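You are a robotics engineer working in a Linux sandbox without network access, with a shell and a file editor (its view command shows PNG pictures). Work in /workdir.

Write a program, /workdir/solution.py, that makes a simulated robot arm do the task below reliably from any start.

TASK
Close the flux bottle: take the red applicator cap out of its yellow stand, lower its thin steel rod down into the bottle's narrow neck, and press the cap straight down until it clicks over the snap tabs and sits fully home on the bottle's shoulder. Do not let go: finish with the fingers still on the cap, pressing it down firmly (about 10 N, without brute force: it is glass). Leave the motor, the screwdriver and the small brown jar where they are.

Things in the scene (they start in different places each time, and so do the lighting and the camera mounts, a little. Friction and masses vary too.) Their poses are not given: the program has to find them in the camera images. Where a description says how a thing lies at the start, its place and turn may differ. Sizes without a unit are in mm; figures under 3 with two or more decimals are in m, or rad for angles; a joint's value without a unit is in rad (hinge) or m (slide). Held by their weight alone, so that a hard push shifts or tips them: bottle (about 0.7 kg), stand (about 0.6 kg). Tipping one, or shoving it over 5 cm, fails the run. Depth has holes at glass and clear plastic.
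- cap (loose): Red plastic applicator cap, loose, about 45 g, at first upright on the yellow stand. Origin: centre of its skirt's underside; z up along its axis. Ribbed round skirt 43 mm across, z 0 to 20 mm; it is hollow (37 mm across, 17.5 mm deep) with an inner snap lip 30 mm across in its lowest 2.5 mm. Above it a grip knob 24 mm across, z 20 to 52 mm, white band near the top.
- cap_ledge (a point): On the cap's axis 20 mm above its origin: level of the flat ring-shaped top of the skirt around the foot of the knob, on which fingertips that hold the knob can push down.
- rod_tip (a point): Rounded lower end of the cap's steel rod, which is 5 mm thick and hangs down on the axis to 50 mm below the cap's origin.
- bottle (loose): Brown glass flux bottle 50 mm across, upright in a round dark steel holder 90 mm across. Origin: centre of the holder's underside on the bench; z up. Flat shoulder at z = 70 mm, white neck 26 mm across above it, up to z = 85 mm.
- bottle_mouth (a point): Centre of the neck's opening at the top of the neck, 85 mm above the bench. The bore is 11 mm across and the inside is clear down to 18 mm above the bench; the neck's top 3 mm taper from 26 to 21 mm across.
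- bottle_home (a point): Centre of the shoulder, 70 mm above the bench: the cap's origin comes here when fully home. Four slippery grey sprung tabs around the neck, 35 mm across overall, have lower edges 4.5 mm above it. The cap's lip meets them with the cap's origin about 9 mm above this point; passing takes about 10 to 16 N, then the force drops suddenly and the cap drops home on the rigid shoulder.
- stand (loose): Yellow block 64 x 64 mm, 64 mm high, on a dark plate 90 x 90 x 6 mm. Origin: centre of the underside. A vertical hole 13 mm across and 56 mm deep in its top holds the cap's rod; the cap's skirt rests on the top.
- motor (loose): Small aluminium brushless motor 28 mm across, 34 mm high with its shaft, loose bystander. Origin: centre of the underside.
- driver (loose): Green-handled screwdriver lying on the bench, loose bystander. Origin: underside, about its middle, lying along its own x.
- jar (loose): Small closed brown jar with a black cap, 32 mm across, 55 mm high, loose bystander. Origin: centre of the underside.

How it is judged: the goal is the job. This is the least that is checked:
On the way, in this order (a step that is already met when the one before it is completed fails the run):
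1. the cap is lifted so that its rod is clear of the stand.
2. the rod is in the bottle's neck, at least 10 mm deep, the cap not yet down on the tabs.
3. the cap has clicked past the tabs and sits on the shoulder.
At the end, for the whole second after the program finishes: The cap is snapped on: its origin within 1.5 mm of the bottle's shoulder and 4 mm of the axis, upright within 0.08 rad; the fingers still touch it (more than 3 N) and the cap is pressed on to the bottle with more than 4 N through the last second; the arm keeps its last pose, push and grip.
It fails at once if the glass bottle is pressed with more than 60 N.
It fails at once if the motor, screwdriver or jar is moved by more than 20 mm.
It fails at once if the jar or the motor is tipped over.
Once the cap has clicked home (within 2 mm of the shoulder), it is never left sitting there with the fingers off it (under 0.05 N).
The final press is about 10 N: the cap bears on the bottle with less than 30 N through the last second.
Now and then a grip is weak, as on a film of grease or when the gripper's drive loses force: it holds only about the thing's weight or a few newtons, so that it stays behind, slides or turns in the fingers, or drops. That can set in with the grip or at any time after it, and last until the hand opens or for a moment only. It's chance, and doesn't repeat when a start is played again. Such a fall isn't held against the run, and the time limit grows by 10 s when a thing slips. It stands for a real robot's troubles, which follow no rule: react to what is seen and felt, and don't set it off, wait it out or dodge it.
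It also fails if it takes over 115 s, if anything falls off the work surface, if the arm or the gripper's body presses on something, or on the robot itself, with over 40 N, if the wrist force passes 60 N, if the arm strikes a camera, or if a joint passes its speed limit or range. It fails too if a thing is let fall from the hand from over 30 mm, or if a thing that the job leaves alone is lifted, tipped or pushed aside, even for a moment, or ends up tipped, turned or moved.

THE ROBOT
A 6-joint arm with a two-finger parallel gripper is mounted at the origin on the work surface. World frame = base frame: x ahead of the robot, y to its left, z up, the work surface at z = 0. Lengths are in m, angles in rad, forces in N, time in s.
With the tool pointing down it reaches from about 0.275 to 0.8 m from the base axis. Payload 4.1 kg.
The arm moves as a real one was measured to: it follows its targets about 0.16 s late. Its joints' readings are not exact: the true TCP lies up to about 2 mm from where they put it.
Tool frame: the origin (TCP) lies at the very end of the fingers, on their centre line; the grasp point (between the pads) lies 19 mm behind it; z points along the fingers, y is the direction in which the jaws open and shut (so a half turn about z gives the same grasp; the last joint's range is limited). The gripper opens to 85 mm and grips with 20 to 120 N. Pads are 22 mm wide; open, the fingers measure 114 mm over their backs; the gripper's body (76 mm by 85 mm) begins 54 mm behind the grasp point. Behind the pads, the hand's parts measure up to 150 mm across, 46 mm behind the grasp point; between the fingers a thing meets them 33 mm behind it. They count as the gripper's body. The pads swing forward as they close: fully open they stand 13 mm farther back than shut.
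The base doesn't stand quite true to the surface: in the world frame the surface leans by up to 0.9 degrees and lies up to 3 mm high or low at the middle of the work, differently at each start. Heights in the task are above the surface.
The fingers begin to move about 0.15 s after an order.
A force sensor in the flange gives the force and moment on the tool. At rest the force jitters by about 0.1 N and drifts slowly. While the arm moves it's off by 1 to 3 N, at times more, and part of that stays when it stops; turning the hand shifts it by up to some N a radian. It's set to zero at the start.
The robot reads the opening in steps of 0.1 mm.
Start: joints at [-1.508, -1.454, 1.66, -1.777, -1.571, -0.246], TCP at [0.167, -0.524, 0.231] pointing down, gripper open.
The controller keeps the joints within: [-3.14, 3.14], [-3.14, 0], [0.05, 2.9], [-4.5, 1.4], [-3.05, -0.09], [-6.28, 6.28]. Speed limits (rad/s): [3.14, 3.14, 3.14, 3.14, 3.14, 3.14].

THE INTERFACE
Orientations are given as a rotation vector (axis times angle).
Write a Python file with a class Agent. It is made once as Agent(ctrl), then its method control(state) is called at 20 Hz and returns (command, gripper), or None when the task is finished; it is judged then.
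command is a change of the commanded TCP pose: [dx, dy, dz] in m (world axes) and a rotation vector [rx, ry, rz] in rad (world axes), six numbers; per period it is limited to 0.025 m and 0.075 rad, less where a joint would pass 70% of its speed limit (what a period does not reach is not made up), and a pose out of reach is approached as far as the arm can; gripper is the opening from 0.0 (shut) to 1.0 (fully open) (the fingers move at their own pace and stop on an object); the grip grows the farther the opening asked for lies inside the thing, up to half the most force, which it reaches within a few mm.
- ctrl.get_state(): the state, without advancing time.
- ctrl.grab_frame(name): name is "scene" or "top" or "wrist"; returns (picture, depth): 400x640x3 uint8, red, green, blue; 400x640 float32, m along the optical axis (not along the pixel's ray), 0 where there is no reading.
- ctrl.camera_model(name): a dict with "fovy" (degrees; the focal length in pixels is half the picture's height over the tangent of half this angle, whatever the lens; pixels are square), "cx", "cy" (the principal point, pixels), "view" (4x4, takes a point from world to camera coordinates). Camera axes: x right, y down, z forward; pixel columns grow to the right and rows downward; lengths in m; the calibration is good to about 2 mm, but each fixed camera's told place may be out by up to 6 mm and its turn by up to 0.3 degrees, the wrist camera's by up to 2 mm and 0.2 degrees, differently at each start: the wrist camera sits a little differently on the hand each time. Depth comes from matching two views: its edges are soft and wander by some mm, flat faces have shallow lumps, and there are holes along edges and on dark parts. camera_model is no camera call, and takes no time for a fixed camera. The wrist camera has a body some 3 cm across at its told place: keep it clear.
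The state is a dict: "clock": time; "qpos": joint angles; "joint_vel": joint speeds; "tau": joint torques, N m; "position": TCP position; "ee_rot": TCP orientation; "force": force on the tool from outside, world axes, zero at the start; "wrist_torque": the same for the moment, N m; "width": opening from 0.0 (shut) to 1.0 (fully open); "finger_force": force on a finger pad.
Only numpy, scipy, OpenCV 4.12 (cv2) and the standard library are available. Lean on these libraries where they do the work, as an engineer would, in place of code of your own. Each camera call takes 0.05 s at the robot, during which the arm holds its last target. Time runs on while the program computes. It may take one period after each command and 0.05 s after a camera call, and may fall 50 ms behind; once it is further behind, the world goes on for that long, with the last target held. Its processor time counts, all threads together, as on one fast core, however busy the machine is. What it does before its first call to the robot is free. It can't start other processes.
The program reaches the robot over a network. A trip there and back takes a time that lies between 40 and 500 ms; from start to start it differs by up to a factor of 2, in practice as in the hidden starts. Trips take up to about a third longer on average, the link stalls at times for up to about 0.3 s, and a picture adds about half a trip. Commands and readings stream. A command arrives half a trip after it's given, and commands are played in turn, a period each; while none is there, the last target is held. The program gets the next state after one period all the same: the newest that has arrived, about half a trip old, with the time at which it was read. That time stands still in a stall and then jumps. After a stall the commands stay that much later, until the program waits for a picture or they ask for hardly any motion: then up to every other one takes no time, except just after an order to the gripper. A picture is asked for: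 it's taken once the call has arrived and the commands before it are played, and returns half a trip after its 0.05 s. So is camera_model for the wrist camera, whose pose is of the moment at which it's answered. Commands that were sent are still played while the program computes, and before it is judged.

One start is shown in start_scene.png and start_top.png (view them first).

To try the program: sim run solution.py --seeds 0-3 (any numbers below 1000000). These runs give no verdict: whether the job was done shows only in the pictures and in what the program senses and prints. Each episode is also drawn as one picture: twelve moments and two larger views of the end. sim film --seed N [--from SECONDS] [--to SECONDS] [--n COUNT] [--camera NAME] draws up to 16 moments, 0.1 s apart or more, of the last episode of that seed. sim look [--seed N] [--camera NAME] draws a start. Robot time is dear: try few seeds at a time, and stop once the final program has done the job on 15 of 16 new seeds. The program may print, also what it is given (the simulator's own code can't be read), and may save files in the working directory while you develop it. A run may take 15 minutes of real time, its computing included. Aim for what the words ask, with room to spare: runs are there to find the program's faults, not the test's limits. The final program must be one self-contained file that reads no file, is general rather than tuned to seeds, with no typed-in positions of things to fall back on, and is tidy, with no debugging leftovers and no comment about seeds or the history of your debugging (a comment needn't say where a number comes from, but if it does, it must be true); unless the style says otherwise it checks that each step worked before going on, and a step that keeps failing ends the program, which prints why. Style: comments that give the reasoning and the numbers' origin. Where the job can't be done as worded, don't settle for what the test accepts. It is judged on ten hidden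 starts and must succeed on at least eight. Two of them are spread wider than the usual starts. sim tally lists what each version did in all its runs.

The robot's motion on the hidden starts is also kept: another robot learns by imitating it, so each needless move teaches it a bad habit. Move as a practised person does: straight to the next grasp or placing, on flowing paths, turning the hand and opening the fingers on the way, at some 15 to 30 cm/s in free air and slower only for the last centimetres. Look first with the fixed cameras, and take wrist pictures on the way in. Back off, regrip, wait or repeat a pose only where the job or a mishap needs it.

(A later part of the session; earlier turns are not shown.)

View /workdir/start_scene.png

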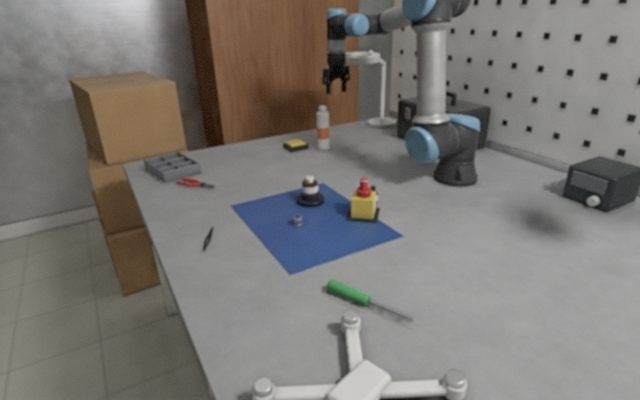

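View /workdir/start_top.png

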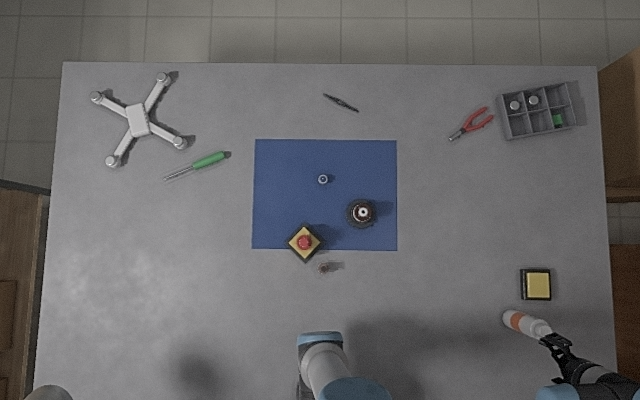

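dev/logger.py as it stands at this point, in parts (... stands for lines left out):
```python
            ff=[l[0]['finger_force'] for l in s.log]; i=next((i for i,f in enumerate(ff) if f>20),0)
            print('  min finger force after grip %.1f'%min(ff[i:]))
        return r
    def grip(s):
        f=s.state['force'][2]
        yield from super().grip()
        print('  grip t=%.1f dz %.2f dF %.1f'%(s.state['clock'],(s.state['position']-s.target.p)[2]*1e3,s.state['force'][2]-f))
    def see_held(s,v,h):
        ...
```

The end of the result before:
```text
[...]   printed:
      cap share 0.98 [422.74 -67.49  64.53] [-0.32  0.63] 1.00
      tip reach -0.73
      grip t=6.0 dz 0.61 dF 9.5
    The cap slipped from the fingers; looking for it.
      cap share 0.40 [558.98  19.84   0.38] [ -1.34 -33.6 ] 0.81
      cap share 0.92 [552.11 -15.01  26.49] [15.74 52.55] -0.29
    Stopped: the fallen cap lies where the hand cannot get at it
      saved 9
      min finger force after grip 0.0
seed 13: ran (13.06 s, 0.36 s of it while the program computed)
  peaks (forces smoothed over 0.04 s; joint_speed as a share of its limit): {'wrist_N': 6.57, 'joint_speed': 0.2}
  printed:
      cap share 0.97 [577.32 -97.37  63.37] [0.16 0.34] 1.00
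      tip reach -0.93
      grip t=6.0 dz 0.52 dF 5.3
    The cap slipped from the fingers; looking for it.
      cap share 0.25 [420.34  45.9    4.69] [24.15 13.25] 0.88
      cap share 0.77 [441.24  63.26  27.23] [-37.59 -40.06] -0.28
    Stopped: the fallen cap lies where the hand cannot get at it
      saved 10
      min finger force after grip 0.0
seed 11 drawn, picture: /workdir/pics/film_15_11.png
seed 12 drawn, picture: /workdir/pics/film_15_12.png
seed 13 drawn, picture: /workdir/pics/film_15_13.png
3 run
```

```bash
cd /workdir; cat > dev/lib.py <<'E'
import pickle,sys,time; sys.path.insert(0,'/workdir')
from solution import *
np.set_printoptions(precision=3,suppress=True,linewidth=200)
def load(k):
    log,pics,lens,he=pickle.load(open(f'/workdir/data/r_{k}.pkl','rb'));out=[]
    for n,im,dp,m,st in pics:
        T=np.eye(4);T[:3,:3]=Rotation.from_rotvec(st['ee_rot']).as_matrix();T[:3,3]=st['position']
        v=View(im,dp,lens,T@he) if n=='wrist' else View(im,dp,m,np.linalg.inv(m['view']))
        v.im=im[...,::-1].copy();v.dp=dp;v.name=n;v.hand=Pose(st['position'],Rotation.from_rotvec(st['ee_rot']));v.st=st;out.append(v)
    return log,out
E
cat > dev/a.py <<'E'
from lib import *
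rows=[]
for k in (11,9,10):
    log,V=load(k);print([v.name for v in V]);rows.append(np.hstack([V[2].im,V[3].im]))
    if k==11:
        v=V[4];h=cv2.applyColorMap(np.clip(v.height/.12*255,0,255).astype('u1'),cv2.COLORMAP_TURBO);h[~v.valid]=0;ex=np.hstack([v.im,h])
cv2.imwrite('pics/a.png',np.vstack(rows+[ex]))
E
python3 dev/a.py
```

View /workdir/pics/a.png

View /workdir/pics/film_15_11.png

```text
['top', 'wrist', 'wrist', 'wrist', 'wrist', 'wrist', 'wrist', 'wrist']
['top', 'wrist', 'wrist', 'wrist', 'wrist']
['top', 'wrist', 'wrist', 'wrist', 'wrist']
```

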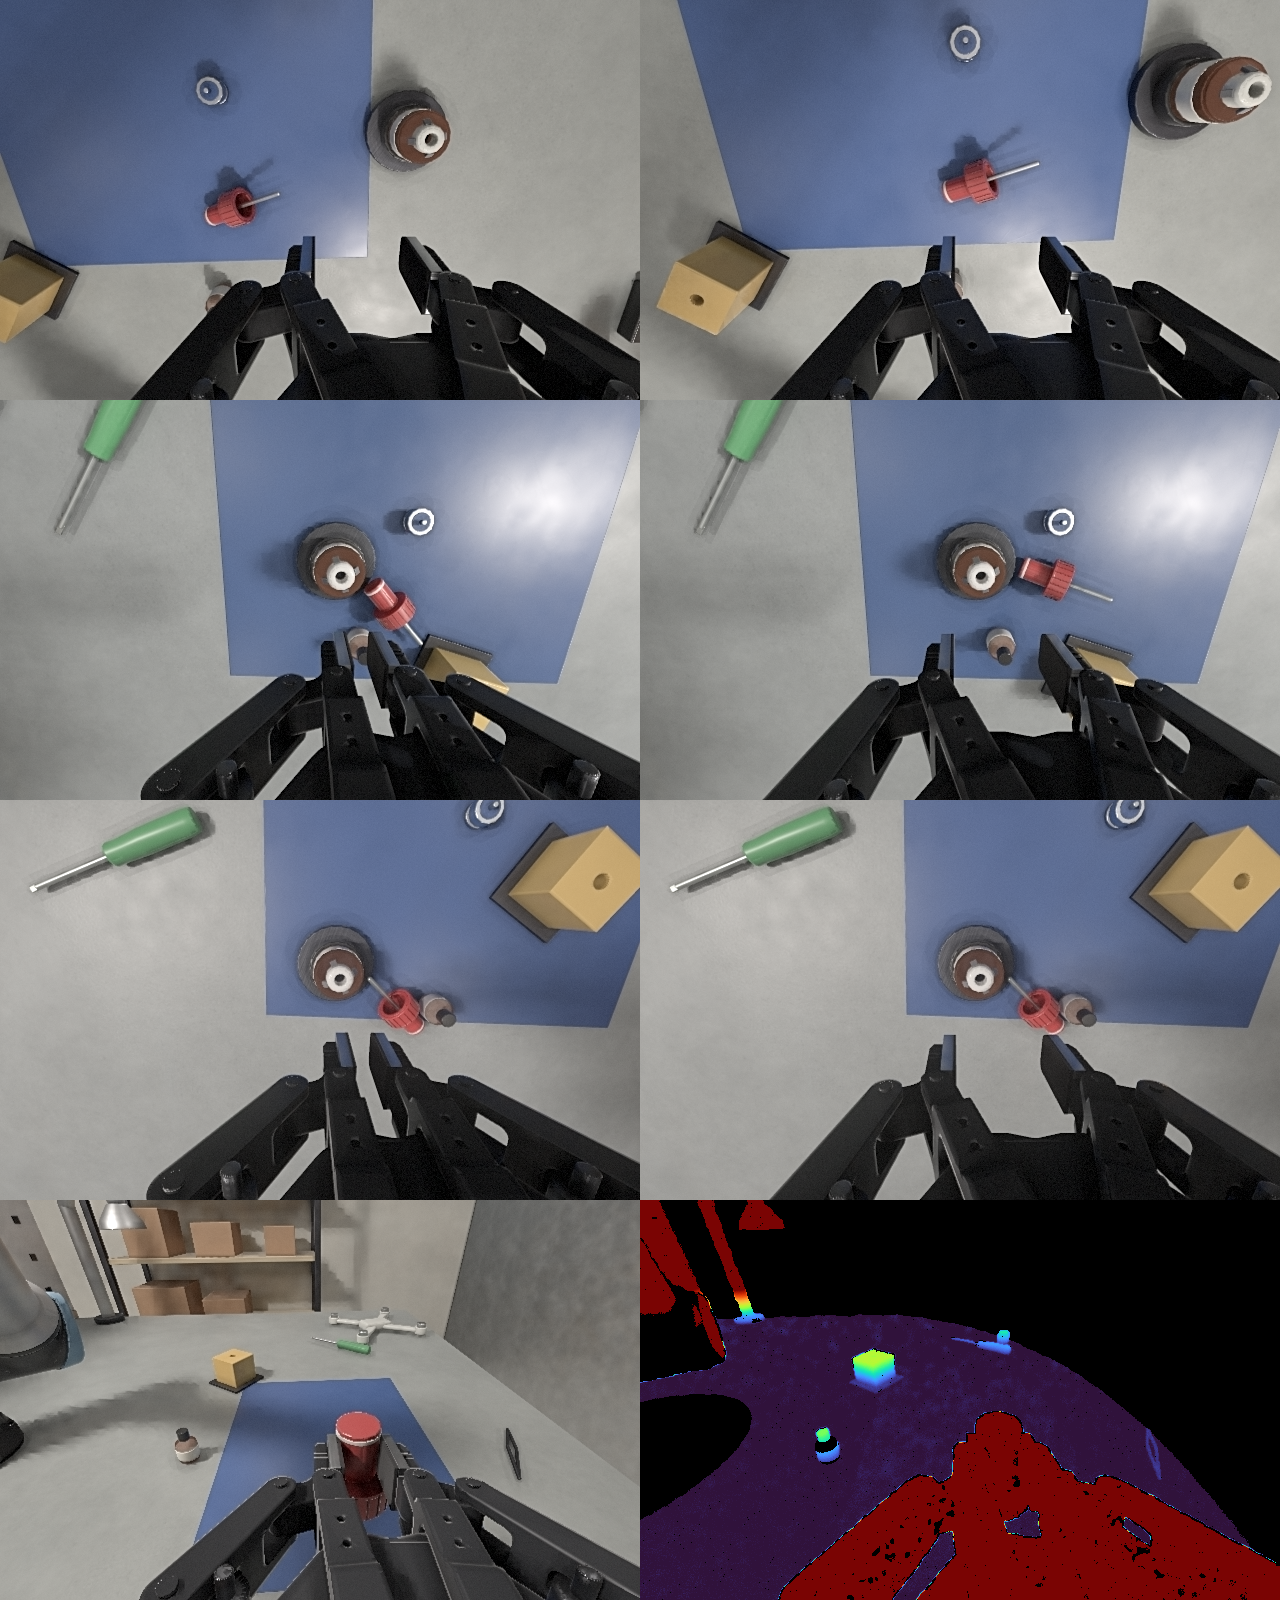

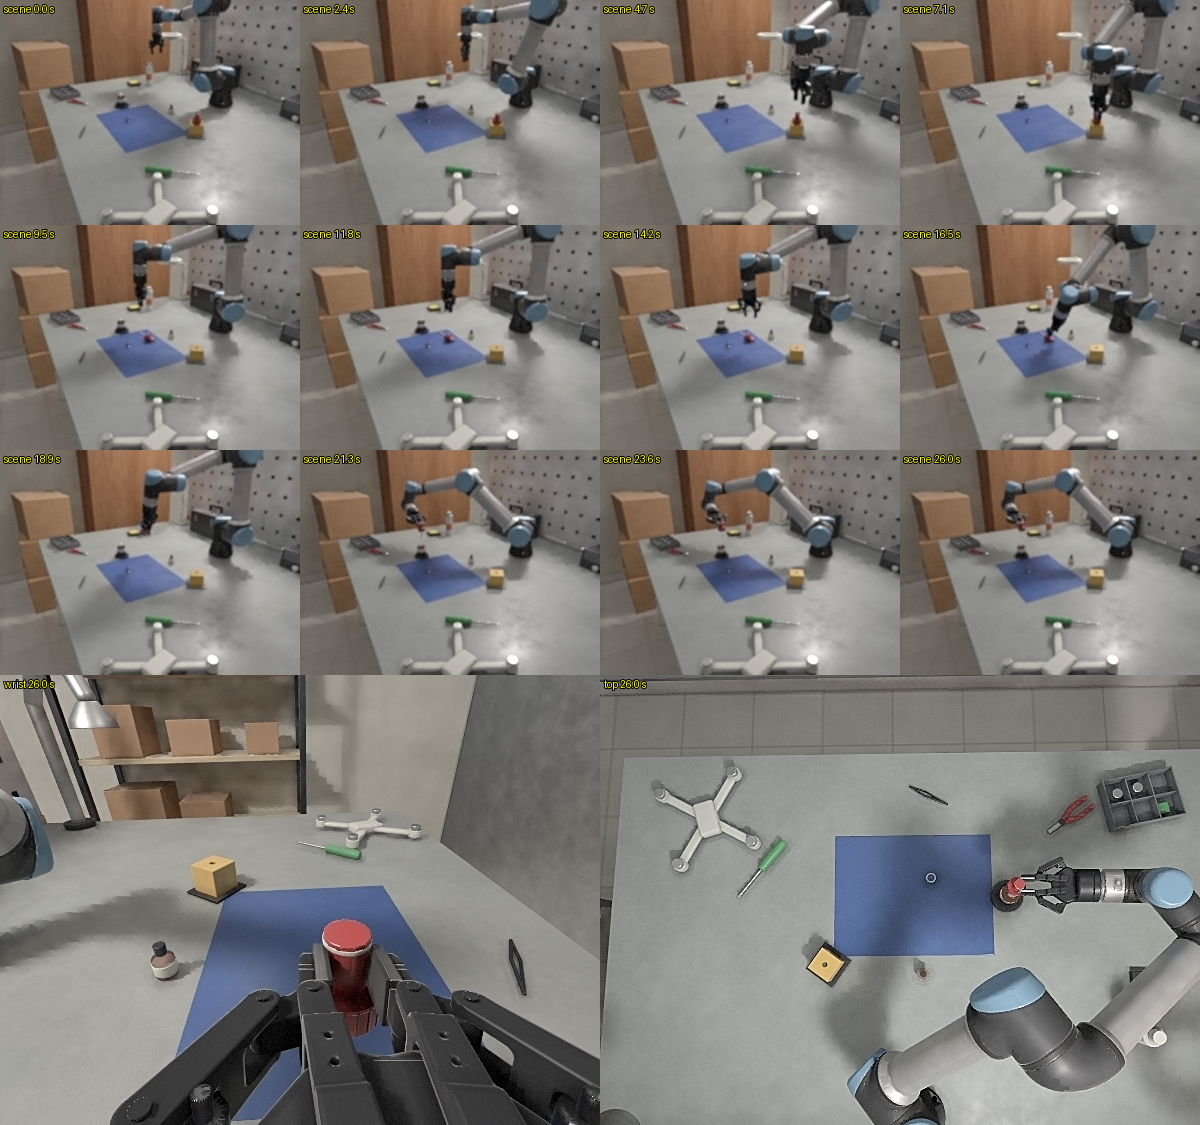

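```bash
cd /workdir; cat > solution.py <<'E'
"""Close the flux bottle: take the cap from its stand, feed its rod into the neck, press it home.

The top camera finds the cap and the bottle roughly. A wrist picture on the way in fixes the
cap for the grasp. A second one, just short of the bottle, shows the held cap and the neck
together, so the camera's mounting error drops out of the alignment. The cap is then fed down
the bottle's axis under a force guard, seen to be home, and held there with 10 N.

A cap that slips out of the fingers is looked for and picked up again, standing or lying.
Lengths are in m, forces in N, times in s. The things' shapes come from the task's description.
"""
from collections import namedtuple

import cv2
import numpy as np
from scipy.optimize import least_squares
from scipy.spatial import cKDTree
from scipy.spatial.transform import Rotation

DT = 0.05
MM = 0.001
Z = np.array([0.0, 0.0, 1.0])

# Outlines as (radius, height): the cap's from its origin, the neck's from the mouth.
CAP_OUTSIDE = np.array([(0, 52), (12, 52), (12, 20), (21.5, 20), (21.5, 0), (15, 0)]) * MM
CAP_WHOLE = np.r_[CAP_OUTSIDE, np.array([(15, 2.5), (18.5, 2.5), (18.5, 17.5), (0, 17.5)]) * MM]
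NECK_OUTLINE = np.array([(5.5, -15), (5.5, 0), (10.5, 0), (13, -3), (13, -15)]) * MM
LEDGE, KNOB_TOP, ROD_LENGTH = 20 * MM, 52 * MM, 50 * MM
KNOB, ROD = 24 * MM, 5 * MM     # thickness of the parts that can be gripped
MOUTH_HEIGHT = 85 * MM          # above the bench
NECK = 15 * MM                  # from the shoulder to the mouth
TABS = 9 * MM                   # the lip meets the tabs this far from home

STROKE = 85 * MM                # the gripper's full opening
READY = 0.55                    # 47 mm: 11 mm of room on each side of the knob
SNUG = 12 * MM                  # opening beyond a part's thickness when reaching among things
FIRM = 20.0                     # a sound grip reads about 58 N on a pad
# With the fingers at READY, the backs of their links lie this far behind the place where the
# tips end up on the knob (measured with the wrist camera, checked by the force on the ledge).
LINK_TO_TIP = 58.5 * MM

SPEED, TURN_SPEED, RAMP = 0.30, 1.0, 0.5    # free air: m/s, rad/s, and time to get up to speed
# The TCP moves sideways only above this height. There the rod, 70 mm below the TCP, is out of
# the 64 mm stand even if the knob has slid 20 mm in the fingers.
CLEAR = 0.155
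HOVER = 32 * MM                 # rod tip over the mouth: the most that the knob can slide
PRESS = 10.0
TRIES = 4

Pose = namedtuple("Pose", "p r")            # position and Rotation of the TCP
Cap = namedtuple("Cap", "origin axis")      # the axis points from the rod to the knob


class Failure(Exception):
    """A step cannot be done: the program ends."""


class Slipped(Exception):
    """The cap is no longer in the fingers."""


# ---------------------------------------------------------------------------------- geometry

def unit(v):
    return v / np.linalg.norm(v)


def angle(a, b):
    return np.arctan2(np.linalg.norm(np.cross(a, b)), a @ b)


def swing(a, b):
    """The smallest rotation that turns direction a into direction b."""
    return Rotation.align_vectors([b], [a])[0]


def smoothstep(x):
    x = np.clip(x, 0.0, 1.0)
    return x * x * (3 - 2 * x)


def turns_up_to(degrees):
    """Angles in steps of 15 degrees, the smallest first."""
    return np.radians(sorted(range(-degrees, degrees + 1, 15), key=abs))


def axial(points, origin, axis):
    """Distance from an axis, and height along it."""
    offset = points - origin
    height = offset @ axis
    return np.linalg.norm(offset - height[..., None] * axis, axis=-1), height


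def off_outline(points, origin, axis, outline):
    """Distance of points from the surface made by turning an outline about an axis."""
    offset = np.stack(axial(points, origin, axis), -1)[:, None] - outline[:-1]
    edge = np.diff(outline, axis=0)
    along = np.clip((offset * edge).sum(-1) / (edge * edge).sum(-1), 0, 1)
    return np.linalg.norm(offset - along[..., None] * edge, axis=-1).min(-1)


def thin(points, count):
    return points[::max(1, len(points) // count)]


def in_tool(cap, hand):
    return Cap(hand.r.inv().apply(cap.origin - hand.p), hand.r.inv().apply(cap.axis))


# ------------------------------------------------------------------------------ arm and hand

def stiffness(pose):
    """N per m of command when pushing down. The joints give, so it falls with the lever squared.

    Measured on the bottle: 23 N/mm at 0.44 m from the base, 10 N/mm at 0.7 m.
    """
    return 4.4e3 / (pose.p[0] ** 2 + pose.p[1] ** 2)


def reachable(pose, obstacles):
    """Whether the arm can take a pose with room to spare (UR5e lengths, which fit the joints)."""
    pointing = pose.r.apply(Z)
    wrist = pose.p - 0.273 * pointing                   # where the last two joint axes meet
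    radius = np.hypot(*wrist[:2])
    if radius < 0.25:
        return False
    base = np.arctan2(wrist[1], wrist[0]) - np.arcsin(0.133 / radius)
    elbow_axis = np.array([-np.sin(base), np.cos(base), 0.0])
    if abs(pointing @ elbow_axis) > 0.95:               # the fifth joint's range
        return False
    forearm_end = wrist - 0.1 * unit(np.cross(pointing, elbow_axis)) - 0.133 * elbow_axis
    stretch = np.linalg.norm(forearm_end - 0.1625 * Z)  # 0.10 folded to the limit, 0.817 straight
    underside = min(wrist[2], forearm_end[2]) - 0.075   # joint housings, with a margin
    below = obstacles[np.linalg.norm(obstacles[:, :2] - wrist[:2], axis=1) < 0.22]
    return 0.2 < stretch < 0.79 and underside > 0.04 and np.sum(below[:, 2] > underside) < 8


def way_is_reachable(start, goal, obstacles):
    """The same for the poses on the way between two poses, at the height of travel."""
    turn = (goal.r * start.r.inv()).as_rotvec()
    for share in np.linspace(0.2, 1, 5):
        p = start.p + share * (goal.p - start.p)
        pose = Pose(np.r_[p[:2], max(p[2], CLEAR)], Rotation.from_rotvec(share * turn) * start.r)
        if not reachable(pose, obstacles):
            return False
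    return True


def hand_is_clear(pose, gap, obstacles):
    """Whether the hand, with its pads `gap` apart, misses a cloud of points by about 3 mm."""
    local = pose.r.inv().apply(obstacles - pose.p) / MM
    half = gap / 2 / MM
    boxes = np.array([[(-15, -half - 17, -38), (15, half + 17, 2)],     # fingertips
                      [(-23, -half - 32, -55), (23, half + 32, -38)],   # their links
                      [(-23, -70, -120), (23, 70, -55)],                # knuckles
                      [(-46, -46, -300), (46, 46, -70)],                # body and wrist
                      [(40, -55, -170), (100, 55, -120)]])              # camera
    inside = ((local[:, None] > boxes[:, 0]) & (local[:, None] < boxes[:, 1])).all(-1).any(-1)
    return inside.sum() < 8                             # a few stray depth readings are no obstacle


def grasp_across(cap, part, leans, bench, obstacles, start):
    """The first free grasp across the knob or rod of a fallen cap, or None.

    `leans` are in degrees from the vertical, with the hand's body over the knob's side.
    """
    across = unit(np.cross(bench.up, cap.axis))
    nearby = obstacles[np.linalg.norm(obstacles - cap.origin, axis=1) < 0.33]
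    for lean in np.radians(leans):
        for roll in turns_up_to(30):
            turn = Rotation.from_rotvec(roll * cap.axis)
            pointing = (turn * Rotation.from_rotvec(lean * across)).apply(-bench.up)
            # This way round the camera is on the rod's side, where it will see the neck.
            jaws = turn.apply(across)
            r = Rotation.from_matrix(np.c_[np.cross(jaws, pointing), jaws, pointing])
            # The pad's corner, 11 mm from its middle, stays 2 mm or more off the skirt.
            sideways = pointing - (pointing @ cap.axis) * cap.axis
            along = LEDGE + (2 + 11 * np.linalg.norm(sideways)) * MM if part == KNOB else -22 * MM
            p = cap.origin + along * cap.axis
            # The tips pass the cap's axis by 7 mm, or by as much as the bench allows.
            corner = np.abs(r.inv().apply(bench.up)) @ (11 * MM, (part + SNUG) / 2 + 7 * MM, 0)
            room = bench.height_of(p) - corner - 3 * MM
            grasp = Pose(p + min(7 * MM, room) * unit(sideways), r)
            path = [Pose(grasp.p - back * pointing, r) for back in (0, 0.025)]
            if (room > 0 and all(hand_is_clear(q, part + SNUG, nearby) for q in path)
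                    and reachable(grasp, obstacles) and way_is_reachable(start, grasp, obstacles)):
                return grasp
    return None


# -------------------------------------------------------------------------------- perception

class View:
    """One picture as world points, with their heights above the bench that is seen in it."""

    def __init__(self, picture, depth, lens, camera_to_world):
        focal = depth.shape[0] / 2 / np.tan(np.radians(lens["fovy"]) / 2)
        rows, cols = np.indices(depth.shape, dtype=np.float32)
        rays = np.dstack([(cols - lens["cx"]) / focal, (rows - lens["cy"]) / focal,
                          np.ones_like(depth)]).astype(np.float32)
        self.points = cv2.transform(rays * depth[..., None], camera_to_world[:3])
        self.footprint = (depth / focal) ** 2           # area that a pixel covers
        reach = np.hypot(self.points[..., 0], self.points[..., 1])
        self.valid = (depth > 0) & (reach > 0.2) & (reach < 0.9)
        # OpenCV's hue runs from 0 to 180. The cap is close to 0, orange and brown lie above 7.
        hue, saturation, self.brightness = cv2.split(cv2.cvtColor(picture, cv2.COLOR_RGB2HSV))
        self.red = self.valid & ((hue < 7) | (hue > 160)) & (saturation > 75) & (self.brightness > 25)
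        self.up, self.level = self.fit_bench()
        self.height = self.height_of(self.points)

    def fit_bench(self):
        """The bench lies within 2 cm of z = 0; narrowing the band sheds what stands on it."""
        near = self.valid[::4, ::4] & (np.abs(self.points[::4, ::4, 2]) < 0.025)
        points = self.points[::4, ::4][near].astype(float)
        if len(points) < 200:
            raise Failure("the camera does not see the bench")
        design = np.c_[points[:, :2], np.ones(len(points))]
        keep = np.ones(len(points), bool)
        for band in (10 * MM, 5 * MM, 3 * MM, 3 * MM):
            plane = np.linalg.lstsq(design[keep], points[keep, 2], rcond=None)[0]
            keep = np.abs(design @ plane - points[:, 2]) < band
        up = unit(np.array([-plane[0], -plane[1], 1.0]))
        return up, plane[2] * up[2]

    def height_of(self, points):
        return points @ self.up - self.level

    def at_height(self, point, height):
        return point + (height - self.height_of(point)) * self.up

    def blobs(self, mask, least_area):
        """Connected parts of a mask with at least the given area, as (area, mask)."""
        count, labels = cv2.connectedComponents(mask.astype(np.uint8))
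        areas = np.bincount(labels[mask], self.footprint[mask], count)
        return [(areas[i], labels == i) for i in np.flatnonzero(areas > least_area)]

    def heights_around(self, centre, inner, outer):
        distance = np.hypot(self.points[..., 0] - centre[0], self.points[..., 1] - centre[1])
        return self.height[self.valid & (distance >= inner) & (distance < outer)]

    def spot_cap(self, lowest, labels_too=False):
        """Middle of the largest cap-sized red patch above a height, or None.

        Flat red tools lie below 20 mm. A tall bottle's label is told by what rises above it,
        a test that `labels_too` drops for pictures in which the fingers may hang over the cap.
        """
        found = []
        for area, mask in self.blobs(self.red & (self.height > lowest) & (self.height < 0.14), 2e-4):
            points = self.points[mask]
            centre = np.median(points, axis=0).astype(float)
            compact = np.percentile(np.linalg.norm(points - centre, axis=1), 90) < 0.04
            above = self.heights_around(centre, 0, 0.025)
            if compact and (labels_too or np.mean((above > 0.145) & (above < 0.2)) < 0.05):
                found.append((area, centre))
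        return max(found, key=lambda f: f[0])[1] if found else None

    def spot_mouth(self):
        """The neck is a small bright patch 85 mm up, with the holder's low disc around it."""
        found = []
        band = self.valid & ~self.red & (np.abs(self.height - MOUTH_HEIGHT) < 0.014)
        for area, mask in self.blobs(band, 1.5e-4):
            if area > 20e-4 or abs(np.percentile(self.height[mask], 90) - MOUTH_HEIGHT) > 0.008:
                continue
            centre = self.points[mask].mean(axis=0, dtype=float)
            ring = self.heights_around(centre, 0.03, 0.042)
            holder = np.mean((ring > 0.005) & (ring < 0.04)) if ring.size else 0.0
            if holder > 0.3:
                found.append((holder * np.median(self.brightness[mask]), centre))
        return self.at_height(max(found, key=lambda f: f[0])[1], MOUTH_HEIGHT) if found else None

    def fit_cap(self, near, axis, hand):
        """The cap's pose from the red points around `near`, or None.

        The expected axis is tried first, and others only if it does not explain the points.
        """
        points = self.points[self.red].astype(float)
        # The glossy fingers mirror the cap's red, so the space that they fill is left out.
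        _, y, z = hand.r.inv().apply(points - hand.p).T
        fingers = (z < -37 * MM) | ((z < -2 * MM) & (np.abs(y) > 14 * MM))
        points = points[~fingers & (np.linalg.norm(points - near, axis=1) < 0.06)]
        if len(points) < 150:
            return None
        share, cap = fit_cap_from(thin(points, 2000), axis)
        if share < 0.85:
            axes = [Rotation.from_euler("yz", (lean, turn), degrees=True).apply(Z)
                    for lean in (45, 105) for turn in range(0, 360, 60)] + [Z, -Z]
            best = max((fit_cap_from(thin(points, 150), a) for a in axes), key=lambda f: f[0])[1]
            share, cap = fit_cap_from(thin(points, 2000), best.axis, best.origin)
        return cap if share > 0.75 else None

    def fit_mouth(self, near):
        """Centre of the neck's opening, or None unless its rim is seen all round."""
        band = self.valid & ~self.red & (np.abs(self.height - MOUTH_HEIGHT + 2 * MM) < 6 * MM)
        points = self.points[band].astype(float)
        points = points[np.linalg.norm(points - near, axis=1) < 0.04]
        if len(points) < 80:
            return None
        mouth = least_squares(lambda m: off_outline(points, m, self.up, NECK_OUTLINE) / MM,
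                              self.at_height(np.median(points, axis=0), MOUTH_HEIGHT),
                              loss="cauchy", f_scale=0.7, x_scale=MM, ftol=1e-5).x
        radius, height = axial(points, mouth, self.up)
        rim = points[(radius > 5.5 * MM) & (radius < 11 * MM) & (np.abs(height) < 2 * MM)] - mouth
        sectors = np.histogram(np.arctan2(rim[:, 1], rim[:, 0]), 8, (-np.pi, np.pi))[0]
        bore_open = np.sum((radius < 3.5 * MM) & (height > -2 * MM)) < 0.1 * len(rim)
        return mouth if sectors.min() >= 3 and bore_open else None

    def fingertip_reach(self, hand):
        """How far beyond the TCP this camera puts the tips of the gripping fingers.

        Seeing the fingers takes the camera's 2 mm of mounting error out of the grasp's height.
        The two links slope opposite ways, so their mean is free of the sideways error.
        """
        local = hand.r.inv().apply(self.points[self.valid & (self.height > 0.05)] - hand.p)
        backs = []
        for side in (-1, 1):
            on_link = (np.abs(local - np.array([-2.5, side * 45.5, -58]) * MM)
                       < np.array([3.5, 2.5, 5]) * MM).all(axis=1)
            if on_link.sum() < 30:
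                return 2 * MM                           # unseen: stay clear of the ledge
            backs.append(np.median(local[on_link, 2]))
        return np.mean(backs) + LINK_TO_TIP

    def obstacles(self, ceiling):
        """Points of what stands on the bench. What is above the ceiling is the robot itself.

        Its soft edges are left out with it, and so is the cap while it is on its stand.
        """
        skip = (self.height > ceiling) | (self.red & (self.height > 0.06))
        skip = cv2.dilate((skip & self.valid).astype(np.uint8), np.ones((7, 7))) > 0
        return self.points[self.valid & ~skip & (self.height > 5 * MM)].astype(float)


def fit_cap_from(points, axis, origin=None):
    """Fit the cap's outside from one guess; returns (share of points on the cap, Cap)."""
    if origin is None:
        along = points @ axis
        origin = points[along > np.percentile(along, 97) - 3 * MM].mean(axis=0) - KNOB_TOP * axis
    frame = swing(Z, axis).as_matrix()

    def pose(x):                                        # its middle, and two leans about that
        leaning = unit(frame @ (x[3], x[4], 1.0))
        return Cap(x[:3] - KNOB_TOP / 2 * leaning, leaning)

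    cap = pose(least_squares(lambda x: off_outline(points, *pose(x), CAP_OUTSIDE) / MM,
                             np.r_[origin + KNOB_TOP / 2 * axis, 0, 0], loss="soft_l1",
                             f_scale=0.5, x_scale=[MM] * 3 + [0.04] * 2, ftol=1e-4, max_nfev=30).x)
    # The wrist camera's depth scatters by about 0.7 mm.
    return np.mean(off_outline(points, *cap, CAP_WHOLE) < 1.5 * MM), cap


# ------------------------------------------------------------------------------------ motion

class Stroke:
    """A straight move with smooth ramps. Overlapping strokes add up to a rounded path."""

    def __init__(self, shift, turn=Rotation.identity(), speed=SPEED):
        self.shift, self.turn, self.start = shift, turn.as_rotvec(), 0.0
        self.cruise = max(np.linalg.norm(shift) / speed, turn.magnitude() / TURN_SPEED, 0.02)
        self.ramp = min(RAMP, np.sqrt(self.cruise * RAMP))
        self.cruise = max(self.cruise, self.ramp)
        self.duration = self.cruise + self.ramp

    @property
    def end(self):
        return self.start + self.duration

    def share(self, time):
        """How much of the stroke is done at a time: the integral of a cosine-ramped speed."""
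        def ramped(t):
            if t < self.ramp:
                t = max(t, 0.0)
                return (t - self.ramp / np.pi * np.sin(np.pi * t / self.ramp)) / 2
            return t - self.ramp / 2
        return (ramped(time - self.start) - ramped(time - self.start - self.cruise)) / self.cruise

    def time_at(self, share):
        times = np.linspace(self.start, self.end, 60)
        return np.interp(share, [self.share(t) for t in times], times)


class Agent:
    """The job is written as generators that yield one command per period."""

    def __init__(self, ctrl):
        self.ctrl = ctrl
        self.job = self.run()
        self.state = None
        self.target = None          # the commanded Pose
        self.opening = 1.0
        self.part = KNOB            # thickness of what the fingers close on
        self.wrist_lens = self.hand_eye = None
        self.hand_down = None       # the hand's Rotation for looking at the bench
        self.bench = None           # the first top View
        self.obstacles = None
        self.mouth = None

    def control(self, state):
        self.state = state
        try:
            return next(self.job, None)
        except Failure as failure:
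            print("Stopped:", failure)
            return None

    # ---- senses

    def measured(self):
        return Pose(np.array(self.state["position"]), Rotation.from_rotvec(self.state["ee_rot"]))

    def tool_to_world(self):
        hand, matrix = self.measured(), np.eye(4)
        matrix[:3, :3], matrix[:3, 3] = hand.r.as_matrix(), hand.p
        return matrix

    def gap(self):
        return self.state["width"] * STROKE

    def holding(self):
        """The soft pads read up to 3 mm less than the thickness of what they hold."""
        return self.gap() > max(self.part - 6 * MM, 0.5 * MM)

    def look(self, camera):
        picture, depth = self.ctrl.grab_frame(camera)
        self.state = self.ctrl.get_state()
        if camera == "wrist":
            return View(picture, depth, self.wrist_lens, self.tool_to_world() @ self.hand_eye)
        lens = self.ctrl.camera_model(camera)
        return View(picture, depth, lens, np.linalg.inv(lens["view"]))

    def settle_and_look(self):
        """The arm trails its target by 0.16 s; after that the picture and the pose agree."""
        yield from self.wait(0.2)
        view = self.look("wrist")
        # Motion that the controller had to cut short is not made up: go on from where it got.
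        if np.linalg.norm(self.measured().p - self.target.p) > 6 * MM:
            yield from self.wait(0.3)
            view = self.look("wrist")
            self.target = self.measured()
        return view

    # ---- moves

    def step(self, pose):
        command = np.r_[pose.p - self.target.p, (pose.r * self.target.r.inv()).as_rotvec()]
        self.target = pose
        return command, self.opening

    def wait(self, seconds):
        for _ in range(round(seconds / DT)):
            yield self.step(self.target)

    def play(self, strokes, carrying=False):
        """Run strokes; when carrying, brake within 0.3 s as soon as the cap is gone."""
        start, time, rate = self.target, 0.0, 1.0
        while time < max(s.end for s in strokes) and rate > 0:
            if rate < 1 or (carrying and not self.holding()):
                rate = max(0.0, rate - DT / 0.3)
            time += rate * DT
            p, r = start
            for stroke in strokes:
                share = stroke.share(time)
                p, r = p + share * stroke.shift, Rotation.from_rotvec(share * stroke.turn) * r
            yield self.step(Pose(p, r))
        if rate < 1:
            raise Slipped

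    def shift(self, by, speed=SPEED, carrying=False):
        yield from self.play([Stroke(by, speed=speed)], carrying)

    def travel(self, goal, last=np.zeros(3), carrying=False):
        """One arc to a goal: up into the clear, across while turning, down, and in by `last`."""
        start, end = self.target, goal.p - last
        clear = self.bench.at_height(start.p, CLEAR)[2]
        top = max(start.p[2], end[2], clear)
        rise = Stroke((top - start.p[2]) * Z)
        across = Stroke((end - start.p) * (1, 1, 0), goal.r * start.r.inv())
        drop = Stroke((end[2] - top) * Z, speed=0.1)
        come_in = Stroke(last, speed=0.05)
        # A stroke has hardly moved in its first 0.1 s, so it may begin that much early.
        if start.p[2] < clear:
            across.start = max(0.0, rise.time_at((clear - start.p[2]) / rise.shift[2]) - 0.1)
        if self.bench.height_of(end) > CLEAR:
            # Coming down only late in the way also keeps clear of tall things near the start.
            drop.start = max(across.time_at(0.6), across.end + 0.1 - drop.duration)
        else:
            drop.start = across.end - 0.2
        come_in.start = drop.end - drop.ramp
        yield from self.play([across] + [s for s in (rise, drop, come_in) if s.shift.any()], carrying)

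    def grip(self, part):
        """Close on a part. A grip that feels weak is taken afresh while the cap still rests."""
        self.part = part
        for _ in range(TRIES):
            self.opening = max(part - 11 * MM, 0.0) / STROKE    # well inside it: the full force
            touching = 0
            for _ in range(round(3.0 / DT)):
                yield self.step(self.target)
                touching += self.gap() < part + 2 * MM
                if not self.holding():
                    raise Slipped
                if touching >= 2 and self.state["finger_force"] > FIRM:
                    return
                if touching >= 10:
                    break
            print("The grip is weak; taking it again.")
            yield from self.let_go()
        raise Failure("the fingers do not get a firm grip")

    def let_go(self):
        self.opening = (self.part + SNUG) / STROKE
        for _ in range(round(3.0 / DT)):
            yield self.step(self.target)
            if self.gap() > self.part + SNUG / 2:
                return
        raise Failure("the fingers do not open")

    # ---- the job

    def run(self):
        self.target = self.measured()
        # The wrist camera is fixed to the hand, so one reading of its pose, at rest, serves.
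        self.wrist_lens = self.ctrl.camera_model("wrist")
        self.hand_eye = np.linalg.inv(self.wrist_lens["view"] @ self.tool_to_world())
        spot = self.survey()
        # The cap is round, so any turn of the hand will do. With the camera facing away from
        # the base the last joint hardly has to move.
        middle = (spot + self.mouth) / 2
        heading = np.arctan2(middle[1], middle[0])
        self.hand_down = swing(Z, self.bench.up) * Rotation.from_euler("xz", (np.pi, heading))
        for _ in range(TRIES):
            try:
                held = yield from self.pick(spot)
                yield from self.close_bottle(held)
                print("The cap is home and held down.")
                return
            except Slipped:
                print("The cap slipped from the fingers; looking for it.")
                spot = yield from self.search()
        raise Failure("the cap keeps slipping from the fingers")

    def survey(self):
        """Find the bottle and the cap; the side camera is asked only if the top one fails."""
        spot = None
        for camera in ("top", "scene", "top"):
            view = self.look(camera)
            if self.bench is None:
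                self.bench, self.obstacles = view, view.obstacles(ceiling=0.22)
            if spot is None:
                spot = view.spot_cap(lowest=0.07)
            if self.mouth is None:
                self.mouth = view.spot_mouth()
            if spot is not None and self.mouth is not None:
                return spot
        raise Failure("cannot find the " + ("cap" if spot is None else "bottle"))

    def inspect(self, spot):
        """Go above the cap and measure it. Returns the cap and the View."""
        for height in (0.16, 0.19, 0.22):               # 45 mm and more over the standing knob
            hover = self.bench.at_height(spot, max(height, self.bench.height_of(spot) + 0.05))
            yield from self.travel(Pose(hover, self.hand_down))
            view = yield from self.settle_and_look()
            cap = view.fit_cap(spot, view.up, self.measured())
            if cap is not None:
                return cap, view
            seen = view.spot_cap(lowest=0.02, labels_too=True)
            spot = spot if seen is None else seen
        raise Failure("the wrist camera cannot make out the cap")

    def pick(self, spot):
        """Grasp the cap seen at `spot`; returns its pose in the tool frame."""
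        self.opening = READY
        cap, view = yield from self.inspect(spot)
        if angle(cap.axis, view.up) > 0.6:
            return (yield from self.pick_fallen(cap, view))
        # Along the axis, with the tips on the ledge: then the press needs no friction.
        grasp = Pose(cap.origin + (LEDGE + view.fingertip_reach(self.measured())) * cap.axis,
                     swing(self.target.r.apply(Z), -cap.axis) * self.target.r)
        # Line up while the tips are still above the knob, then come in along the fingers.
        come_in = Stroke(-0.04 * cap.axis, speed=0.1)
        line_up = Stroke(grasp.p - come_in.shift - self.target.p, grasp.r * self.target.r.inv(), 0.15)
        come_in.start = line_up.end - line_up.ramp
        yield from self.play([line_up, come_in])
        yield from self.grip(KNOB)
        return in_tool(cap, grasp)

    def close_bottle(self, held):
        """Carry the cap to the bottle, line it up by sight and seat it."""
        up = self.bench.up
        for _ in range(TRIES):
            # Stop 15 mm to the side of the axis, where the skirt does not hide the neck.
            hover = self.upright_pose(held, up, NECK + HOVER + ROD_LENGTH)
            aside = unit(hover.r.apply(self.hand_eye[:3, 3]) * (1, 1, 0))
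            yield from self.travel(Pose(hover.p - 15 * MM * aside, hover.r), carrying=True)
            view = yield from self.settle_and_look()
            cap = self.see_held(view, held)
            held, up = in_tool(cap, self.measured()), view.up
            mouth = view.fit_mouth(self.mouth)
            if mouth is None:
                print("The neck is not in clear view; looking again.")
                seen = view.spot_mouth()
                self.mouth = self.mouth if seen is None else seen
                continue
            self.mouth = mouth
            if angle(cap.axis, up) > 0.2:               # turned in the fingers: right it first
                continue
            if (yield from self.seat(held, up)):
                return
            print("The cap met something on the way down; lifting it to line up again.")
            yield from self.shift((hover.p - self.target.p) @ up * up, 0.1, carrying=True)
        raise Failure("the cap does not go on to the bottle")

    def upright_pose(self, held, up, above_home):
        """The hand's pose that stands the held cap on the bottle's axis, with the least turning."""
        shoulder = self.mouth - NECK * up
        upright = swing(self.target.r.apply(held.axis), up) * self.target.r
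        others = self.obstacles[np.linalg.norm((self.obstacles - shoulder)[:, :2], axis=1) > 0.04]
        for spin in turns_up_to(180):
            r = Rotation.from_rotvec(spin * up) * upright
            home = Pose(shoulder - r.apply(held.origin), r)
            pose = Pose(home.p + above_home * up, r)
            # A hand that points down fits anywhere; one that leans needs room.
            if angle(held.axis, -Z) < 0.2 or above_home == 0 or (
                    reachable(home, others) and hand_is_clear(home, KNOB, others)
                    and way_is_reachable(self.target, pose, others)):
                return pose
        raise Failure("the arm cannot hold the cap upright over the bottle")

    def see_held(self, view, held):
        """The held cap's pose in the world; it may have slid or turned in the fingers."""
        for _ in range(TRIES):
            if not self.holding():
                raise Slipped
            hand = self.measured()
            cap = view.fit_cap(hand.p, hand.r.apply(held.axis), hand)
            if cap is not None:
                return cap
            view = self.look("wrist")
        raise Failure("the wrist camera cannot make out the held cap")

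    def seat(self, held, up):
        """Feed the cap home and press; returns False if it is blocked on the way."""
        home = self.upright_pose(held, up, 0)
        unloaded = self.state["force"] @ up             # the sensor's offset, read at rest

        def push():
            return self.state["force"] @ up - unloaded

        # A cap that slides up in the fingers is short of home by as much, so look and go on.
        for _ in range(TRIES + 2):
            if not (yield from self.feed(home, up, push)):
                return False
            view = yield from self.settle_and_look()
            short = (self.see_held(view, held).origin - self.mouth) @ up + NECK
            if short < 1.2 * MM:                        # on the tabs it would be 4 mm or more
                yield from self.bear_down(up, push)
                return True
            home = Pose(home.p + ((self.measured().p - home.p) @ up - short) * up, home.r)
        raise Failure("the cap does not click home")

    def feed(self, home, up, push):
        """Go down the bottle's axis to `home`, slowly wherever contact is possible."""
        start = self.target
        height = (start.p - home.p) @ up
        aside = start.p - home.p - height * up
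        turn = (start.r * home.r.inv()).as_rotvec()
        entry = ROD_LENGTH + NECK
        # Soft depth rounds off the rim, which makes the bottle look 0.3 mm lower than it is.
        end = 0.3 * MM - PRESS / stiffness(home)
        # The answer to a command is felt about 0.55 s later, too late to stop a push. So near
        # contact the command leads the measured position by no more than is worth some 50 N.
        lead = np.clip(50.0 / stiffness(home), 2.4 * MM, 4 * MM)
        speed = 0.0
        for period in range(1, round(15 / DT)):
            reached = (self.measured().p - home.p) @ up
            if not self.holding():
                raise Slipped
            # Only the tabs may resist, with 16 N at most; the sensor errs by 3 N in motion.
            if push() > (10.0 if reached > NECK else 30.0):
                return reached < 2 * MM                 # this low it is the shoulder
            if height <= end:
                return True
            # The rod is known to be in once its tip has gone 1 mm past the rim unresisted.
            contact = entry if reached > entry - 1 * MM else TABS
            floor = max(min(contact, reached) - lead, end - 0.3 * MM)
            # The sideways offset and the turn fade out while the tip is still above the rim.
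            left = 1 - smoothstep(period * DT / 0.5)
            if left > 0 and height > entry:
                floor = entry + 2 * MM
            speed = np.clip((height - floor) / 0.2, 0.0, min(0.08, speed + 0.3 * DT))
            height = max(height - speed * DT, end)
            yield self.step(Pose(home.p + height * up + left * aside,
                                 Rotation.from_rotvec(left * turn) * home.r))
        return False

    def bear_down(self, up, push):
        """Trim the push to 10 N, in steps that each wait out the delay, and see that it stays."""
        gain, before = 0.9 / stiffness(self.target), 0.0
        for _ in range(20):
            readings = []
            for _ in range(4):
                readings.append(push())
                yield self.step(self.target)
            lacking = PRESS - np.mean(readings)
            if abs(lacking) < 2.0 and np.ptp(readings) < 2.0:
                return
            if lacking * before < 0:                    # overshot: stiffer than reckoned
                gain *= 0.6
            before = lacking
            yield from self.shift(-gain * lacking * up)
            yield from self.wait(0.7)
        raise Failure("the push on the cap does not settle at 10 N")

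    # ---- after a slip

    def search(self):
        """Open the hand, which also ends a weak grip, and find where the cap came to rest."""
        self.opening = READY
        yield from self.shift(max(0.18 - self.bench.height_of(self.target.p), 0.0) * Z)
        for _ in range(3):
            yield from self.wait(0.2)
            for camera in ("wrist", "top", "scene"):
                spot = self.look(camera).spot_cap(0.02, labels_too=camera == "wrist")
                if spot is not None:
                    return spot
            # The arm itself may hide it: look again from higher up and to one side.
            aside = Rotation.from_rotvec(-np.copysign(0.35, self.target.p[1]) * Z)
            yield from self.travel(Pose(self.bench.at_height(aside.apply(self.target.p), 0.28),
                                        self.hand_down))
        raise Failure("the cap fell and cannot be found")

    def at_rest(self, cap):
        """A fallen cap may roll for a while: look until two pictures agree on its pose."""
        for _ in range(15):
            view = self.look("wrist")
            now = view.fit_cap(cap.origin, cap.axis, self.measured())
            if now is None:
                raise Slipped
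            if np.linalg.norm(now.origin - cap.origin) < 1.5 * MM:
                return now, view
            cap = now
        raise Failure("the fallen cap does not come to rest")

    def obstacles_around(self, cap, view):
        """What the cameras saw on the bench, less the cap, plus the glass that depth misses."""
        points = np.r_[self.obstacles, view.obstacles(ceiling=0.13)]
        radius, height = axial(points, *cap)
        on_cap = (((radius < 25 * MM) & (height > -4 * MM) & (height < LEDGE + 4 * MM))
                  | ((radius < 16 * MM) & (height > 0) & (height < KNOB_TOP + 4 * MM))
                  | ((radius < 7 * MM) & (np.abs(height) < ROD_LENGTH + 4 * MM)))
        around, down = np.meshgrid(np.linspace(0, 2 * np.pi, 72), np.linspace(15, 55, 14) * MM)
        glass = np.dstack([25 * MM * np.cos(around), 25 * MM * np.sin(around), -down])
        return np.r_[points[~on_cap], self.mouth + glass.reshape(-1, 3)]

    def pick_fallen(self, cap, view):
        """Grasp a lying cap's knob with a leaning hand; returns the cap in the tool frame.

        The cap lies with its knob 17 degrees down. A hand that leans 40 degrees or more now
        has to lean less than 70 degrees the other way to hold the cap upright on the bottle.
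        """
        leans = (55, 47, 40)
        for _ in range(2):
            cap, view = self.at_rest(cap)
            if cap.axis @ view.up < -0.7:
                raise Failure("the cap stands on its knob, which cannot be grasped")
            obstacles = self.obstacles_around(cap, view)
            grasp = grasp_across(cap, KNOB, leans, view, obstacles, self.target)
            if grasp is not None:
                yield from self.take(grasp, KNOB)
                return in_tool(cap, grasp)
            print("The cap is hemmed in; moving it to a free place.")
            spot = yield from self.move_into_the_open(cap, view, obstacles, leans)
            cap, view = yield from self.inspect(spot)
        raise Failure("there is no room to grasp the fallen cap's knob")

    def take(self, grasp, part):
        self.opening = (part + SNUG) / STROKE
        yield from self.travel(grasp, last=0.025 * grasp.r.apply(Z))
        yield from self.grip(part)

    def move_into_the_open(self, cap, view, obstacles, leans):
        """Take the cap in any way that fits, and lay it where the leaning grasp has room."""
        for part in (KNOB, ROD):
            grasp = grasp_across(cap, part, (15, 0, 30, -15, -30), view, obstacles, self.target)
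            if grasp is not None:
                break
        else:
            raise Failure("the fallen cap lies where the hand cannot get at it")
        # Half a turn about the fingers is the same grasp, and may spare the last joint's range.
        other = Pose(grasp.p, grasp.r * Rotation.from_rotvec(np.pi * Z))
        if ((other.r * self.target.r.inv()).magnitude() < (grasp.r * self.target.r.inv()).magnitude()
                and hand_is_clear(other, part + SNUG, obstacles)):
            grasp = other

        # The cap is laid down as it lay, its lowest edge 1.5 mm above the bench.
        rising = cap.axis @ view.up
        edges = np.r_[CAP_OUTSIDE, [(ROD / 2, -ROD_LENGTH)]]
        lying = 1.5 * MM - np.min(edges @ (-np.sqrt(1 - rising ** 2), rising))
        grid = cap.origin[:2] + np.mgrid[-0.24:0.25:0.03, -0.24:0.25:0.03].reshape(2, -1).T
        grid = grid[(np.abs(np.linalg.norm(grid, axis=1) - 0.55) < 0.11)]
        free = cKDTree(obstacles[:, :2]).query(grid, k=[8])[0][:, 0]    # 8th: past stray points
        merit = np.minimum(free, 0.12) - 0.15 * np.linalg.norm(grid - cap.origin[:2], axis=1)
        for place in grid[np.argsort(-merit)[:6]]:
            origin = view.at_height(np.r_[place, 0.0], lying)
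            for spin in turns_up_to(90)[::3]:
                turn = Rotation.from_rotvec(spin * view.up)
                laid = Pose(origin + turn.apply(grasp.p - cap.origin), turn * grasp.r)
                if (hand_is_clear(laid, part + SNUG, obstacles) and reachable(laid, obstacles)
                        and grasp_across(Cap(origin, turn.apply(cap.axis)), KNOB, leans[:1], view,
                                         obstacles, Pose(origin, self.hand_down))):
                    yield from self.take(grasp, part)
                    yield from self.travel(laid, last=-0.01 * Z, carrying=True)
                    yield from self.let_go()
                    yield from self.shift(-0.025 * laid.r.apply(Z))
                    self.opening = READY
                    return origin
        raise Failure("there is no free place to lay the cap")
E
sed -i 's/s.in_tool(/in_tool(/; s/def grip(s):/def grip(s,p):/; s/super().grip()/super().grip(p)/' dev/logger.py
python3 - <<'E'
s=open('/workdir/dev/drop.py').read()
s=s[:s.index('    def side_grasp')]+'''    def take(s,g,p):
        print('  take',p,g.p*1e3,g.r.apply(Z),'t %.1f'%s.state['clock']); yield from super().take(g,p)
'''
open('/workdir/dev/drop.py','w').write(s)
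E
cat > dev/a.py <<'E'
from lib import *
for k in (11,9,10):
    log,V=load(k);a=Agent(None);a.bench=V[0];a.obstacles=V[0].obstacles(.22);a.mouth=V[0].spot_mouth()
    v=V[3];a.target=v.hand;a.hand_down=v.hand.r;a.state=v.st
    t=time.time();cap=v.fit_cap(v.spot_cap(.02,True),v.up,v.hand);ob=a.obstacles_around(cap,v);print(cap,len(ob),len(a.obstacles),time.time()-t)
    for part,l in((KNOB,(55,47,40)),(KNOB,(15,0,30,-15,-30)),(ROD,(15,0,30,-15,-30))):
        t=time.time();g=grasp_across(cap,part,l,v,ob,v.hand);print(part,g and (g.p,g.r.apply(Z),in_tool(cap,g)),time.time()-t)
    t=time.time()
    try: next(a.move_into_the_open(cap,v,ob,(55,)));print('ok',time.time()-t)
    except Failure as f: print(f)
E
python3 dev/a.py
```

```text
Cap(origin=array([ 0.496, -0.074,  0.022]), axis=array([-0.355,  0.886, -0.298])) 24500 7116 0.2808389663696289
0.024 (array([ 0.485, -0.047,  0.007]), array([ 0.276, -0.687, -0.673]), Cap(origin=array([ 0.03 , -0.   ,  0.011]), axis=array([-0.862,  0.   , -0.506]))) 0.01363992691040039
0.024 (array([ 0.483, -0.046,  0.008]), array([-0.143, -0.338, -0.93 ]), Cap(origin=array([ 0.033,  0.   , -0.005]), axis=array([-1.   ,  0.   ,  0.028]))) 0.008756160736083984
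0.005 (array([ 0.504, -0.095,  0.022]), array([ 0.101, -0.252, -0.963]), Cap(origin=array([-0.022, -0.   , -0.006]), axis=array([-1.   ,  0.   ,  0.028]))) 0.011603593826293945
ok 0.03244137763977051
Cap(origin=array([ 0.552, -0.016,  0.027]), axis=array([ 0.284,  0.914, -0.289])) 17035 7392 0.3352651596069336
0.024 None 0.005242109298706055
0.024 (array([0.561, 0.012, 0.011]), array([ 0.01 , -0.011, -1.   ]), Cap(origin=array([ 0.029,  0.   , -0.016]), axis=array([-0.959, -0.   ,  0.282]))) 0.008950948715209961
0.005 (array([ 0.546, -0.038,  0.027]), array([-0.066, -0.258, -0.964]), Cap(origin=array([-0.022, -0.   , -0.006]), axis=array([-1.   ,  0.   ,  0.024]))) 0.007111072540283203
ok 0.08296513557434082
Cap(origin=array([0.443, 0.063, 0.028]), axis=array([-0.659, -0.699, -0.279])) 27537 7309 0.2969365119934082
0.024 None 0.008308887481689453
0.024 None 0.016722679138183594
0.005 (array([0.457, 0.081, 0.028]), array([-0.023,  0.356, -0.934]), Cap(origin=array([-0.022,  0.   , -0.006]), axis=array([-1.   ,  0.   ,  0.026]))) 0.015393972396850586
there is no free place to lay the cap
```

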